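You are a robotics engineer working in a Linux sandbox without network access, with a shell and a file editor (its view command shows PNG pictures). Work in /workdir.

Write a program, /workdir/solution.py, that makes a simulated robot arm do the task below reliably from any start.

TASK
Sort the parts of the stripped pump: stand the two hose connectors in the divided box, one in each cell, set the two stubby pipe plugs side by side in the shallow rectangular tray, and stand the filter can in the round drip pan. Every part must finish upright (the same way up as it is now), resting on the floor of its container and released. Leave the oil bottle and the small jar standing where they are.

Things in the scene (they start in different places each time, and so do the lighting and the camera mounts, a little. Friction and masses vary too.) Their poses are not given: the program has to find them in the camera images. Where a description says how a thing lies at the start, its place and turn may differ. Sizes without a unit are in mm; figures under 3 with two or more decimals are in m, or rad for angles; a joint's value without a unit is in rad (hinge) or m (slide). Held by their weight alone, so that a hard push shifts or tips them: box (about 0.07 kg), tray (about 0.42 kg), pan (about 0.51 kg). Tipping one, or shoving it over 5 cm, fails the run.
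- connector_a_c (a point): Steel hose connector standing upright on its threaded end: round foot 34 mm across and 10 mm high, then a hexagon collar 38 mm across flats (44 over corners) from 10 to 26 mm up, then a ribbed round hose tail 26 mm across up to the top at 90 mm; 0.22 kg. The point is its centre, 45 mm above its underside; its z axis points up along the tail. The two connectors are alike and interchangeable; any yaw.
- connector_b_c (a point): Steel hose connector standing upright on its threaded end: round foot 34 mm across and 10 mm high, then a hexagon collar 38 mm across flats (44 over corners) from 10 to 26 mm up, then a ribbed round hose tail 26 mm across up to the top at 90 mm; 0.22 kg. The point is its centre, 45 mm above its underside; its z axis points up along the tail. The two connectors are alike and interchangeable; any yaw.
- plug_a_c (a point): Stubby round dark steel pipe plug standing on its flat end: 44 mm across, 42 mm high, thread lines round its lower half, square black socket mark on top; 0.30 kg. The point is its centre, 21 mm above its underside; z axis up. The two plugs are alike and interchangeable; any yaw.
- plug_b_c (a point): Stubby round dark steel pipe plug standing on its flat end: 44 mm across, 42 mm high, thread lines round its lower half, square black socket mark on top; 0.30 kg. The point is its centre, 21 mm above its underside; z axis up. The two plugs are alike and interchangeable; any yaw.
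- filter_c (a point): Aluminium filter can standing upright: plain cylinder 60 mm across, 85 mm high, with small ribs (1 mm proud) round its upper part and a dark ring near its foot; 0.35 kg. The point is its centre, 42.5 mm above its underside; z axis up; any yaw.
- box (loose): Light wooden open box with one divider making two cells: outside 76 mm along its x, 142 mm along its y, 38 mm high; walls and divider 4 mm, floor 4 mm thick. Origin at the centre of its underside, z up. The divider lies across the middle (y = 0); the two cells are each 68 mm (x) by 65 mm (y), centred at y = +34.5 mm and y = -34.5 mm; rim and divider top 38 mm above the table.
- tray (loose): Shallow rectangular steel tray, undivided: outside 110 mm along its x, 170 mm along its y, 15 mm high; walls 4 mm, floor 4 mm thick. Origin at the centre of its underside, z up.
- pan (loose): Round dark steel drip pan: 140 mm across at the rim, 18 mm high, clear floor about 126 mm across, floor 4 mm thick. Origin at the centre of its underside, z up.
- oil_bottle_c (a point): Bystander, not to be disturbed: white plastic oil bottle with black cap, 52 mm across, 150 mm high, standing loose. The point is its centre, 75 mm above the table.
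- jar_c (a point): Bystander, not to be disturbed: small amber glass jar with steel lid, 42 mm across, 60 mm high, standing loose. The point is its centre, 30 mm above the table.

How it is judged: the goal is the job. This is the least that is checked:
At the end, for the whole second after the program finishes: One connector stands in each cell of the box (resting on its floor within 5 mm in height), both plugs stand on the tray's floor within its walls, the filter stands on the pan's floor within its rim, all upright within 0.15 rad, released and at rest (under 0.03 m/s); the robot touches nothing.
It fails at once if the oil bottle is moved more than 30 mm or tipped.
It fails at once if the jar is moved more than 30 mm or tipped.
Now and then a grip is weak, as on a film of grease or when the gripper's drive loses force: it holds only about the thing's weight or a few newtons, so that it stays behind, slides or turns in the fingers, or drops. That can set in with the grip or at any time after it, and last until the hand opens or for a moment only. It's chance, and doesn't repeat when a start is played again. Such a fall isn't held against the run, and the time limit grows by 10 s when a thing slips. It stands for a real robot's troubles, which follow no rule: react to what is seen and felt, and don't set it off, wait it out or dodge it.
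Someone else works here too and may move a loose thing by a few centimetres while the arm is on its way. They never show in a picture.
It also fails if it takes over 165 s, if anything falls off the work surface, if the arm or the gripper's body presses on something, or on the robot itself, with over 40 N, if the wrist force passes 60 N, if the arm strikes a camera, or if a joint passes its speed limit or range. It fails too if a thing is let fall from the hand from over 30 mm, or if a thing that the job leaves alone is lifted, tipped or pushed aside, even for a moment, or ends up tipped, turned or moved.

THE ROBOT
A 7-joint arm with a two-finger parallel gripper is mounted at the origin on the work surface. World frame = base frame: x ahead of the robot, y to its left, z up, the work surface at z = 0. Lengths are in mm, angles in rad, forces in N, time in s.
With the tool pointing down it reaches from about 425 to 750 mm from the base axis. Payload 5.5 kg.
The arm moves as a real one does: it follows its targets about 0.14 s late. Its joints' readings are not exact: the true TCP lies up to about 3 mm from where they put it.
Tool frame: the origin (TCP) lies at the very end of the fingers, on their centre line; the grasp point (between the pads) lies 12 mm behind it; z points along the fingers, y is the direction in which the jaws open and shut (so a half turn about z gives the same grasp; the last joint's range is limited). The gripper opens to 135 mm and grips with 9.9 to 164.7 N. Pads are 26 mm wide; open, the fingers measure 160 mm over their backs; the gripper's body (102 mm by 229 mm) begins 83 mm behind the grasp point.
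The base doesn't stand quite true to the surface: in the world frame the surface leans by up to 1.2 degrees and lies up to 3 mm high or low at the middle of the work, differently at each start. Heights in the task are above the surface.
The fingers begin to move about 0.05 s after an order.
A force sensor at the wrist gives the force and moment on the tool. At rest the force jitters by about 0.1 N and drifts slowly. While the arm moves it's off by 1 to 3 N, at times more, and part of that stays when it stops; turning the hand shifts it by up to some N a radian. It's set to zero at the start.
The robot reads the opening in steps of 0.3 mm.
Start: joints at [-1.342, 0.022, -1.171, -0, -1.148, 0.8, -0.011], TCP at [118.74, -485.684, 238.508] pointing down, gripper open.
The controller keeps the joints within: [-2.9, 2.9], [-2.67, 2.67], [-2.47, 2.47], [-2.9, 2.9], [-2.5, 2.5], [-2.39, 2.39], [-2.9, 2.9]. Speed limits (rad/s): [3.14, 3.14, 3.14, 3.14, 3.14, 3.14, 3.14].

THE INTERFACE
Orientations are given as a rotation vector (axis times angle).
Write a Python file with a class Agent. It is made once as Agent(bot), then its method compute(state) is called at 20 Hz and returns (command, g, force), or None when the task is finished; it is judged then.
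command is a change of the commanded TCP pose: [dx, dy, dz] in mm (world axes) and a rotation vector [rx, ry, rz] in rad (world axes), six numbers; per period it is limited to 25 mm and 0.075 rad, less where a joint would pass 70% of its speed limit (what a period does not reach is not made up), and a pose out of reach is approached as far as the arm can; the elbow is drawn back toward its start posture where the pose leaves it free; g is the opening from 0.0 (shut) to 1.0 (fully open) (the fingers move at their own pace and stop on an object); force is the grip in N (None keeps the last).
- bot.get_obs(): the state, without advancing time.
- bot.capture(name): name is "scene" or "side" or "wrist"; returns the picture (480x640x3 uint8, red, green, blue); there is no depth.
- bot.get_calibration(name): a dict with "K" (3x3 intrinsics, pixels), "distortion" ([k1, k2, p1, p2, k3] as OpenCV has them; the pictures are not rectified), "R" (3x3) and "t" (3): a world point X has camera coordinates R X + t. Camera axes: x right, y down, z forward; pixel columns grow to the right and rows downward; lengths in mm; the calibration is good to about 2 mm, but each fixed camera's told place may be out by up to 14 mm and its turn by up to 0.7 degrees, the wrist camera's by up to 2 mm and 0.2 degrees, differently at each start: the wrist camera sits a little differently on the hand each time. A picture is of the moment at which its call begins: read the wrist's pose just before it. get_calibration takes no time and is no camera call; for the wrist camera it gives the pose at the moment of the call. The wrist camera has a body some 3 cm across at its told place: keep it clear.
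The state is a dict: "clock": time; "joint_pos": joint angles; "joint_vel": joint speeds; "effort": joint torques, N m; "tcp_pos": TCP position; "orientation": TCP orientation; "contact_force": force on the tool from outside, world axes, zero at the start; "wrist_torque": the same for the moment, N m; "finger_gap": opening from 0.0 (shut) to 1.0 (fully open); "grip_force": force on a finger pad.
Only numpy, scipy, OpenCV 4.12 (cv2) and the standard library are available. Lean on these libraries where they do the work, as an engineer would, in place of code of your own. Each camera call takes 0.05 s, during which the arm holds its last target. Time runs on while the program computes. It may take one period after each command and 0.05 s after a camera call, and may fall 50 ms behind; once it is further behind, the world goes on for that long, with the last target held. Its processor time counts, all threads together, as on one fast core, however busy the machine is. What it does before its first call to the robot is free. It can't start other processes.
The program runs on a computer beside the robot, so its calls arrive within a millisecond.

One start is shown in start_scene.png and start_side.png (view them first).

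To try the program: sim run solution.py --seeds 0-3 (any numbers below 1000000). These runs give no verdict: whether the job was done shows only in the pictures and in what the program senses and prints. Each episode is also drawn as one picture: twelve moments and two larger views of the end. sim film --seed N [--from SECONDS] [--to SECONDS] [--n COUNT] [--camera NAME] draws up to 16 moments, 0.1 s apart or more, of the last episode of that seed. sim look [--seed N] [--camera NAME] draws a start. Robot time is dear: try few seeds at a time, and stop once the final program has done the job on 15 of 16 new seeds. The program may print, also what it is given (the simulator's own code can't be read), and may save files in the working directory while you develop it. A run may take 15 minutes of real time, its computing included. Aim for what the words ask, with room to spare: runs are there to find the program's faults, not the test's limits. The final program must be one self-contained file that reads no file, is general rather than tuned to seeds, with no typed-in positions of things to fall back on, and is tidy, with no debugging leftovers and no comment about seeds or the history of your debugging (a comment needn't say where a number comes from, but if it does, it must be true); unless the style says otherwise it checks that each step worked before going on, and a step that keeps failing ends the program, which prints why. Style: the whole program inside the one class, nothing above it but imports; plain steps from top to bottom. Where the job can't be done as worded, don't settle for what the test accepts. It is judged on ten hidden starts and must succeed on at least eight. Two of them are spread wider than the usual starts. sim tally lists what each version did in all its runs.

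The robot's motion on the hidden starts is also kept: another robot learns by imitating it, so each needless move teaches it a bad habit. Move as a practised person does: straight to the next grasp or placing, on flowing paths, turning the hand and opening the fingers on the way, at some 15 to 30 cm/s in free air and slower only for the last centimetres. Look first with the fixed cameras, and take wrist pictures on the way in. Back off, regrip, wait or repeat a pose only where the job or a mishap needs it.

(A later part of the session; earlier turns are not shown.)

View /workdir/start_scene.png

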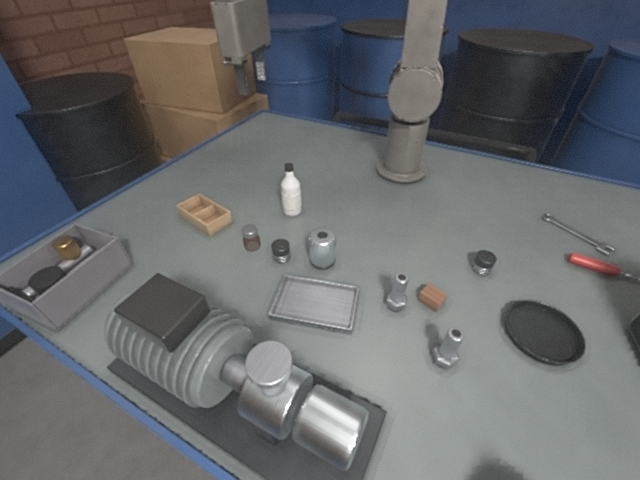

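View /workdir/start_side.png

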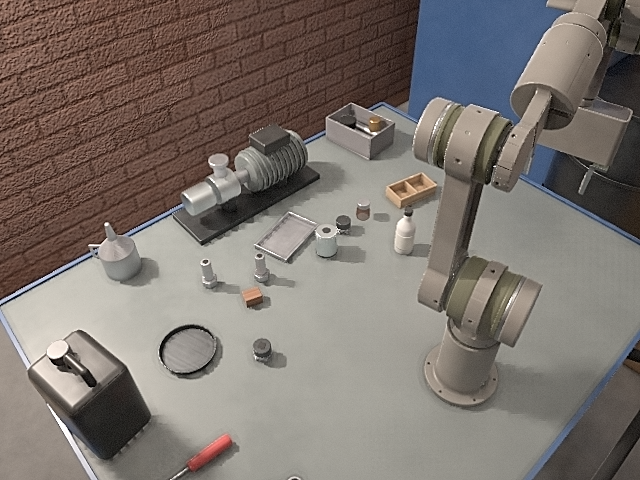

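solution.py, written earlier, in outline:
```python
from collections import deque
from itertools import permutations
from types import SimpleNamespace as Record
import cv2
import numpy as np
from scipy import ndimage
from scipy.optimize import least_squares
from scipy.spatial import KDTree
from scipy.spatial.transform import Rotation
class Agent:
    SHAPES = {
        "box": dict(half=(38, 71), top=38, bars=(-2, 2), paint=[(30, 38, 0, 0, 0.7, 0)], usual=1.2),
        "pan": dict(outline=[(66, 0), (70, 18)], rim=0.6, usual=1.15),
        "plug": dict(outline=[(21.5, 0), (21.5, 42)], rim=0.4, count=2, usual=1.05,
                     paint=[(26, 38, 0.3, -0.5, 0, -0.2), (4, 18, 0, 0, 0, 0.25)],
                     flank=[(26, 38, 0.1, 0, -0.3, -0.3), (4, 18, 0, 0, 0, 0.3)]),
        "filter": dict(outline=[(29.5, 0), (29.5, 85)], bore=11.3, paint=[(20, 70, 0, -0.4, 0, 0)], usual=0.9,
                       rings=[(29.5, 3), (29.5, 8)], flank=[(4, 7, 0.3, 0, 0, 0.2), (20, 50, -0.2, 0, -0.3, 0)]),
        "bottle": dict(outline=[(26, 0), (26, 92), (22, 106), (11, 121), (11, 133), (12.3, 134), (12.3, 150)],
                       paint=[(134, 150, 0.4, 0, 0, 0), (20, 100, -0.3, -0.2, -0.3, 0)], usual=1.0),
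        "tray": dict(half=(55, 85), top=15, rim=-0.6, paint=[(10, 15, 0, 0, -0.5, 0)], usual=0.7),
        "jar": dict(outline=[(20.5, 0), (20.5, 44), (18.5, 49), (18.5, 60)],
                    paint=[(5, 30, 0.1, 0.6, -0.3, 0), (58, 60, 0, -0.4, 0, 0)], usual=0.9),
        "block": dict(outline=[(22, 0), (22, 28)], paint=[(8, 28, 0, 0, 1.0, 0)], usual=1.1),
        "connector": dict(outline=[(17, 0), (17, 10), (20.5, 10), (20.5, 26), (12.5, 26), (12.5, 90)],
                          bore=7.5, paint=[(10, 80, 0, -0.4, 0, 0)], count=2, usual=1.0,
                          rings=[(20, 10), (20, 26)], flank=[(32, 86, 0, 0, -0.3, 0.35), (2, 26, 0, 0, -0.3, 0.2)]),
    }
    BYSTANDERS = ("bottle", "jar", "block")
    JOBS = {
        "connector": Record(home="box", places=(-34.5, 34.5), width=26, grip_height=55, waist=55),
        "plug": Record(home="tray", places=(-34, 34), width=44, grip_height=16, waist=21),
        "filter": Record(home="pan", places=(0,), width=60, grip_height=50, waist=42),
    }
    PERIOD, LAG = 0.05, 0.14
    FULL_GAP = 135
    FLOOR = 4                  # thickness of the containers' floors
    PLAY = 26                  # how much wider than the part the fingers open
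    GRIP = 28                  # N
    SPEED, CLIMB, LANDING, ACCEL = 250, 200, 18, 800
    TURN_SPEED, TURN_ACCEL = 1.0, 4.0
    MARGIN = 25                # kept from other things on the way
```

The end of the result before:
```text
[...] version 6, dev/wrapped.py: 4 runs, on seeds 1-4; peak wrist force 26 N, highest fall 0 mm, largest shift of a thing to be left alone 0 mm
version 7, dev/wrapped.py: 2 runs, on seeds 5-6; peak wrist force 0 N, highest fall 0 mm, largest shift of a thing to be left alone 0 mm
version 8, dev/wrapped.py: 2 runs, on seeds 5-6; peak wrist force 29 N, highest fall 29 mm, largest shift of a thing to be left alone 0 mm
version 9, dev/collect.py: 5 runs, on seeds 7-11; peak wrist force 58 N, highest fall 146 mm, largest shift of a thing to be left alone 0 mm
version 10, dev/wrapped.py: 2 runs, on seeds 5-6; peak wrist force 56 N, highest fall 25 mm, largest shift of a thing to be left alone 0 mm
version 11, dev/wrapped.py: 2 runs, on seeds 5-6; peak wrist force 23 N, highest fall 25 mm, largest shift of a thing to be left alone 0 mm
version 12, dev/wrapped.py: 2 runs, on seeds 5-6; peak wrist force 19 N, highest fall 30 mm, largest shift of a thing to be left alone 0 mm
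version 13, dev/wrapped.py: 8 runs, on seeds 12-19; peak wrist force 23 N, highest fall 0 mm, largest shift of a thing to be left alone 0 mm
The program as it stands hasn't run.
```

```bash
cd /workdir && sed -n '748,852p' solution.py; cat dev/t1.py dev/ends.py
```

```text
    def track(self, view, thing, reach=60, sure=0.88):
        """Look for a thing round its last place in a wrist picture. True if it was found."""
        shape, toppled = thing.shape, not self.is_upright(thing)
        offsets = np.arange(-reach, reach + 1, 3.0 if shape.half else 2.5)
        spots = thing.pos + np.array([(x, y, 0) for x in offsets for y in offsets if np.hypot(x, y) <= reach])
        for other in self.things:
            if other is not thing and (other.shape.radius > 50) == (shape.radius > 50) and not (self.held and other is self.held.part):
                spots = spots[np.linalg.norm(spots[:, :2] - other.pos[:2], axis=1) > 30]
        if not len(spots):
            return False
        yaws = np.arange(-2, 3) if shape.half or toppled else [0]
        pos, turn = self.best_match(view, shape, spots, [self.yawed(0.12 * yaw) @ thing.turn for yaw in yaws])
        spots = pos + np.c_[1.5 * np.mgrid[-8:9, -8:9].reshape(2, -1).T, np.zeros(17 * 17)]
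        fit = self.refine(view, shape, *self.best_match(view, shape, spots, [self.yawed(0.04 * yaw) @ turn for yaw in yaws]))
        if thing.fits and np.linalg.norm(self.on_level(fit, thing.pos[2]) - thing.pos) > 2:
            unmoved = self.refine(view, shape, thing.pos, thing.turn)
            if unmoved.score + unmoved.support > 0.9 * (fit.score + fit.support):
                fit = unmoved
        share = fit.share
        pos = self.on_level(fit, thing.pos[2])
        moved = np.linalg.norm(pos - thing.pos)
        self.track_note = (fit.score, share, fit.support, fit.pos, fit.turn, fit)
        if share < (0.35 if shape.radius > 50 else 0.6 + 0.3 * toppled) or fit.support < share * 0.25:
            return False
        if fit.score + fit.support < share * (sure + 0.1 * (moved > 10)):
            return False
        if moved > 12:
            thing.fits = []
        thing.fits.append(fit)
        thing.pos, thing.turn = pos, fit.turn
        thing.seen_at, thing.seen_from = view.time, np.linalg.norm((pos + fit.turn[:, 2] * shape.top / 2 - view.tcp)[:2])
        self.fit_bench()
        return True

    def best_match(self, view, shape, spots, turns):
        scores = np.array([self.match(view, shape, spots, turn) for turn in turns])
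        k, i = np.unravel_index(scores.argmax(), scores.shape)
        return spots[i], turns[k]

    def likely_rests(self, view, part):
        """Search all of a wrist picture for a part that may stand, lean, lie or be on its head. Best fits first."""
        shape = part.shape
        grid = np.dstack([*(view.tcp[:2, None, None] + 3.0 * np.mgrid[-100:100, -100:100]), np.zeros((200, 200))])
        grid[..., 2] = self.bench_height(grid.T).T
        radius = np.hypot(grid[..., 0], grid[..., 1])
        free = (radius > 330) & (radius < 780) & (KDTree(self.clutter[:, :2]).query(grid[..., :2])[0] > 15)
        over = {}
        for thing in self.things:
            outline = self.outline_mask(view, self.hull(thing.shape, thing.pos, thing.turn))
            if thing.shape.radius > 50:
                over[thing.shape.kind] = self.sample(view, outline, grid + (0, 0, thing.shape.top)) > 0
                view.features[cv2.morphologyEx(outline, cv2.MORPH_GRADIENT, np.ones((5, 5))) > 0, :4] *= 0.3
            elif thing is not part:
                view.features[outline > 0] = 0
                free &= np.linalg.norm(grid[..., :2] - thing.pos[:2], axis=2) > thing.shape.radius + 8
        view.features[cv2.erode(view.features[..., 6], np.ones((2, 2))) > 0.6, :4] = 0
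        free &= self.sample(view, cv2.blur(view.features[..., 7], (25, 25)), grid + (0, 0, 20)) > 0.06
        by_rim = ndimage.maximum_filter(np.any(list(over.values()), axis=0), 9)

        # The ways it can have come to rest: (lean, height of its lowest point, where that is possible).
        flat = np.pi / 2 + 0.09 * (shape.kind == "connector")
        rests = [(0, 2, free), (np.pi, 2, free), (flat, 1, free), (flat, 34, free & over["box"])]
        rests += [(lean, 3, free & by_rim) for lean in (0.75, 1.05, 1.3, 1.9)]
        peaks = []
        for lean, lift, wanted in rests:
            for heading in np.arange(1 if lean in (0, np.pi) else 24) * np.pi / 12:
                turn = Rotation.from_euler("ZY", [heading, lean]).as_matrix()
                foot = np.r_[-turn[:2, 2] * shape.top / 2, lift - self.hull(shape, np.zeros(3), turn)[:, 2].min()]
                for tile in (np.s_[i:i + 40, j:j + 40] for i in range(0, 200, 40) for j in range(0, 200, 40)):
                    if wanted[tile].any():
                        spots = grid[tile][wanted[tile]] + foot
                        scores = self.match(view, shape, spots, turn)
                        peaks.append((scores.max() + 0.15 * (lean in (0, np.pi)), spots[scores.argmax()], turn))
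        fits = [self.refine(view, shape, pos, turn) for _, pos, turn in sorted(peaks, key=lambda peak: -peak[0])[:40]]
        for fit in fits:
            fit.merit = self.merit(view, shape, fit)
        return sorted(fits, key=lambda fit: -fit.merit)

    def merit(self, view, shape, fit):
        merit = fit.support + fit.score + 0.1 * self.is_upright(fit)
        if shape.kind == "plug":
            # Only the threads tell a plug's ends apart: they make its lower half the brighter.
            eye = fit.turn.T @ (view.eye - fit.pos)
            a, z = np.meshgrid(np.arctan2(eye[1], eye[0]) + np.linspace(-0.7, 0.7, 9), np.linspace(5, 37, 17))
            side = fit.pos + np.dstack([shape.radius * np.cos(a), shape.radius * np.sin(a), z]) @ fit.turn.T
            pixels = (self.project(view, side) + 0.5) / view.scale - 0.5
            shade = cv2.remap(view.sharp, pixels.astype(np.float32), None, cv2.INTER_LINEAR).mean(2)
            slant = min(1, (np.hypot(*eye[:2]) / np.linalg.norm(eye) / 0.35) ** 2)
            merit += 0.3 * slant * np.tanh(3 * (shade[:7].mean() - shade[-7:].mean()))
        return merit

    def settle_on(self, part, fits, view):
        """Take the one of some fits that a second picture bears out best. True if one is convincing."""
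        best, most = None, 1.85
        for first in fits:
            fit = self.refine(view, part.shape, first.pos, first.turn)
            merit = first.merit + self.merit(view, part.shape, fit) - 0.02 * np.linalg.norm(fit.pos - first.pos)
            first.note = (merit, fit)
            if merit > most:
                best, most = fit, merit
        if best is None:
            return False
        part.pos, part.turn, part.fits = best.pos, best.turn, []
        if self.is_upright(part):
            part.pos, part.turn = self.on_level(best, self.support(best.pos)), np.eye(3)
import sys,pickle,time; sys.path.insert(0,'dev')
sys.path.insert(0,'.')
from solution import *
class Bot:
    def __init__(s,f): s.P=pickle.load(open(f,'rb'))['pics']; s.i=None
    def get(s,n): return s.P[s.i] if s.i is not None else [p for p in s.P if p['name']==n][0]
    def get_calibration(s,n): return s.get(n)['cal']
    def capture(s,n): return s.get(n)['img']
    def get_obs(s): return s.get('wrist')['obs']
def draw(A,v,im,shape,pos,turn,col,z=2):
    p=A.edges(shape,turn.T@(v.eye-pos),3)[0]
    for u in A.project(v,pos+p@turn.T): cv2.circle(im,tuple(((u+.5)*z/v.scale-.5).round().astype(int)),0,col,-1)
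if __name__=='__main__':
  out=[]
  for seed in map(int,sys.argv[1:]):
    A=Agent(Bot(f'data/start{seed:02d}.pk'))
    x,y=np.meshgrid(np.arange(200,800,3.),np.arange(-660,660,3.),indexing='ij'); G=np.dstack([x,y,0*x])
    W=(np.hypot(x,y)>380)&(np.hypot(x,y)<780)&(abs(np.arctan2(y,x))<1.1)
    row=[]
    for n in ('scene','side'):
        v=A.take_picture(n); im=cv2.resize(v.image[...,::-1],None,fx=2,fy=2,interpolation=2)
        for k,sh in A.shapes.items():
            t=time.time(); S,Y=A.score_map(v,sh,G,W); t=time.time()-t
            pk=np.argwhere((S==ndimage.maximum_filter(S,17))&(S>0.1)); pk=pk[np.argsort(-S[tuple(pk.T)])][:sh.count+2]
            print(seed,n,k,round(t,2),[(int(G[tuple(p)][0]),int(G[tuple(p)][1]),round(float(S[tuple(p)]),2)) for p in pk])
            for p in pk[:sh.count]:
                draw(A,v,im,sh,G[tuple(p)],A.yawed(Y[tuple(p)]),(0,255,0)); cv2.putText(im,k,tuple((A.project(v,G[tuple(p)])*2+[0,30]).astype(int)),0,.4,(0,255,255))
        row.append(im[250:820,230:1280] if n=='scene' else im[250:820,200:1000])
    out.append(np.hstack(row))
  cv2.imwrite('m.png',np.vstack(out))
import pickle,sys,cv2,numpy as np
I=[]
for s in sys.argv[1:]:
    P=pickle.load(open(f'/workdir/logs/s{s}.pk','rb'))['pics']; im=cv2.resize(P[-2]['img'][130:410,120:640,::-1],None,fx=1.8,fy=1.8,interpolation=2); cv2.putText(im,s,(5,30),0,1,(0,255,255),2); I.append(im)
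I+=[I[0]*0]*(len(I)%2); cv2.imwrite('/workdir/m0.png',np.vstack([np.hstack(I[i:i+2]) for i in range(0,len(I),2)]))
```

```bash
cd /workdir && cat > dev/replay2.py <<'E'
import pickle,sys,time,importlib,numpy as np
sys.path.insert(0,'/workdir'); sys.path.insert(0,'/workdir/dev')
from t1 import Bot
M=importlib.import_module('solution'); R=M.Record
def one(seed):
    b=Bot(f'/workdir/logs/s{seed}.pk'); A=M.Agent(b); A.state=dict(clock=0); out=[]
    for i,p in enumerate(b.P):
        if not p['fits']: continue
        A.held=None
        if p['obs']['grip_force']>5:
            g=p['obs']['finger_gap']*135; k=min(A.JOBS,key=lambda k:abs(A.JOBS[k].width-g)); A.held=R(part=R(shape=A.shapes[k]),foot=np.array([0,0,A.JOBS[k].grip_height]),turn=np.diag([1,-1,-1]),slid=0)
        b.i=i; v=A.take_picture('wrist')
        for k,ok,n in p['fits']:
            if k in('box','tray','block') or len(n)<6 or n[1]<.6 or n[4][2,2]<.98: continue
            sh=A.shapes[k]; c=n[3].copy()
            spots=c+np.c_[1.5*np.mgrid[-14:15,-14:15].reshape(2,-1).T,np.zeros(29*29)]
            S=A.match(v,sh,spots,np.eye(3)); F=[]
            for j in range(4):
                s=spots[S.argmax()]; t=time.process_time(); f=A.refine(v,sh,s,np.eye(3)); t=time.process_time()-t; S[np.linalg.norm(spots-s,axis=1)<7]=-1
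                F.append((f.score/f.share,f.support/f.share,*(A.on_level(f,c[2])-c)[:2],t))
            out.append((seed,i,k,ok,np.array(F)))
    return out
from multiprocessing import Pool
O=sum(Pool(4).map(one,sys.argv[1:]),[])
np.set_printoptions(precision=2,suppress=True,linewidth=200)
for k in ('plug','connector','filter','pan','jar','bottle'):
    o=[x for x in O if x[2]==k]; B=np.array([x[4][x[4][:,1].argmax()] for x in o])
    print(k,len(o),'best-support score',np.percentile(B[:,0],[0,5,50]),'support',np.percentile(B[:,1],[0,5,50]),'ms',B[:,4].mean()*1e3)
    for x in o:
        F=x[4]; b=F[:,1].argmax()
        if np.linalg.norm(F[b,2:4]-F[0,2:4])>2.5: print('  ',x[:4],b,F[0,:4],F[b,:4])
E
OMP_NUM_THREADS=1 python3 dev/replay2.py 12 13 14 15 16 17 18 19
```

```text
plug 94 best-support score [0.53 0.68 1.  ] support [0.25 0.38 0.62] ms 4.916891393617015
   ('12', 13, 'plug', True) 1 [ 0.8   0.3  -0.24 -0.04] [  0.69   0.59   1.15 -11.45]
   ('14', 3, 'plug', True) 1 [ 0.82  0.38 -0.31  0.38] [ 0.54  0.59  8.59 -2.2 ]
   ('15', 4, 'plug', True) 3 [ 0.87  0.19 -0.87 -0.19] [ 0.68  0.41  7.1  -4.48]
   ('15', 5, 'plug', True) 3 [ 0.81  0.24 -0.16 -1.09] [ 0.57  0.31  5.21 -7.85]
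   ('15', 13, 'plug', True) 2 [ 0.82  0.3  -7.99 -0.69] [ 0.79  0.39 11.88  0.59]
   ('19', 2, 'plug', True) 1 [ 0.75  0.3  -7.01 -0.68] [0.9  0.45 0.14 1.74]
   ('19', 4, 'plug', True) 1 [ 0.87  0.19  0.18 -4.47] [  0.73   0.42   3.08 -16.21]
   ('19', 23, 'plug', True) 3 [ 0.94  0.24 -0.26 -4.48] [  0.68   0.38  -1.14 -13.87]
   ('19', 24, 'plug', True) 2 [0.9  0.35 1.84 7.26] [ 0.8   0.54  0.02 -0.01]
   ('19', 26, 'plug', True) 3 [ 0.88  0.23 -0.25 -0.2 ] [  0.53   0.3   -0.93 -13.67]
   ('19', 29, 'plug', True) 3 [ 0.93  0.29 -0.3  -0.07] [  0.73   0.38  -0.7  -10.75]
   ('19', 32, 'plug', True) 2 [ 0.89  0.23 -0.81  1.34] [ 0.78  0.4  -0.65 -6.12]
connector 78 best-support score [0.3  0.9  1.14] support [0.29 0.34 0.44] ms 6.059185397435903
   ('15', 10, 'connector', True) 1 [ 0.93  0.29 -0.72 -3.32] [  0.3    0.31 -12.28  -2.14]
filter 30 best-support score [0.69 0.82 1.05] support [0.3  0.37 0.43] ms 6.157433299999998
pan 23 best-support score [0.68 0.78 1.11] support [0.32 0.38 0.63] ms 4.367456391304363
   ('12', 35, 'pan', True) 3 [ 1.03  0.39  0.33 -0.26] [ 0.95  0.65  1.37 -6.07]
   ('14', 7, 'pan', True) 3 [ 0.93  0.37 -0.57  0.17] [  0.68   0.41  18.35 -10.73]
   ('14', 27, 'pan', True) 3 [1.14 0.48 0.4  0.42] [1.11 0.69 3.77 1.01]
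   ('14', 32, 'pan', True) 2 [0.92 0.37 0.24 0.15] [ 0.77  0.55  7.7  -0.76]
   ('15', 12, 'pan', True) 3 [ 1.11  0.41 -0.33  0.05] [ 0.92  0.47  2.87 -2.35]
jar 31 best-support score [0.67 0.8  1.31] support [0.31 0.35 0.6 ] ms 5.251167677419352
   ('12', 23, 'jar', True) 1 [ 1.33  0.53 -0.39  0.11] [ 1.25  0.59  2.32 -0.29]
   ('15', 22, 'jar', True) 3 [ 0.91  0.37 -1.32 -2.02] [0.76 0.38 1.07 1.17]
bottle 23 best-support score [0.58 0.62 1.06] support [0.25 0.26 0.45] ms 6.115536130434793
   ('17', 6, 'bottle', True) 1 [ 0.64  0.49 -1.06 -1.45] [0.61 0.53 0.9  0.8 ]
   ('19', 26, 'bottle', True) 2 [1.1  0.35 1.77 0.45] [ 0.94  0.48 -2.67 -1.72]
```

```bash
cd /workdir && cat > dev/crop.py <<'E'
import pickle,sys,numpy as np,cv2
sys.path.insert(0,'/workdir'); sys.path.insert(0,'/workdir/dev')
from t1 import Bot
import solution as M
I=[]
for a in sys.argv[2:]:
    seed,i=a.split(':'); i=int(i); k=sys.argv[1]
    b=Bot(f'/workdir/logs/s{seed}.pk'); A=M.Agent(b); b.i=i; v=A.take_picture('wrist'); p=b.P[i]
    for kk,ok,n in p['fits']:
        if kk!=k: continue
        sh=A.shapes[k]; c=n[3]; spots=c+np.c_[1.5*np.mgrid[-14:15,-14:15].reshape(2,-1).T,np.zeros(29*29)]
        S=A.match(v,sh,spots,np.eye(3)); F=[]
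        for j in range(4):
            s=spots[S.argmax()]; F.append(A.refine(v,sh,s,np.eye(3))); S[np.linalg.norm(spots-s,axis=1)<7]=-1
        u=(A.project(v,c+(0,0,20))*2).astype(int); W=50 if k!='pan' else 120; z=300/(2*W)
        im=cv2.resize(cv2.getRectSubPix(p['img'][...,::-1].copy(),(2*W,2*W),tuple(map(float,u))),(300,300),interpolation=2); im2=im.copy()
        for f,col in((F[0],(0,0,255)),(max(F,key=lambda f:f.support),(0,255,0))):
            e=A.edges(sh,v.eye-f.pos,4)[0]
            for q in A.project(v,f.pos+e)*2+.5: cv2.circle(im2,tuple(((q-u+W)*z).round().astype(int)),1,col,-1)
        cv2.putText(im,a,(5,20),0,.6,(0,255,255)); I.append(np.hstack([im,im2]))
while len(I)%3: I.append(I[0]*0)
cv2.imwrite('m.png',np.vstack([np.hstack(I[i:i+3]) for i in range(0,len(I),3)]))
E
python3 dev/crop.py plug 12:13 14:3 15:4 15:5 15:13 19:2 19:4 19:23 19:24 19:26 19:29 19:32
```

View /workdir/m.png

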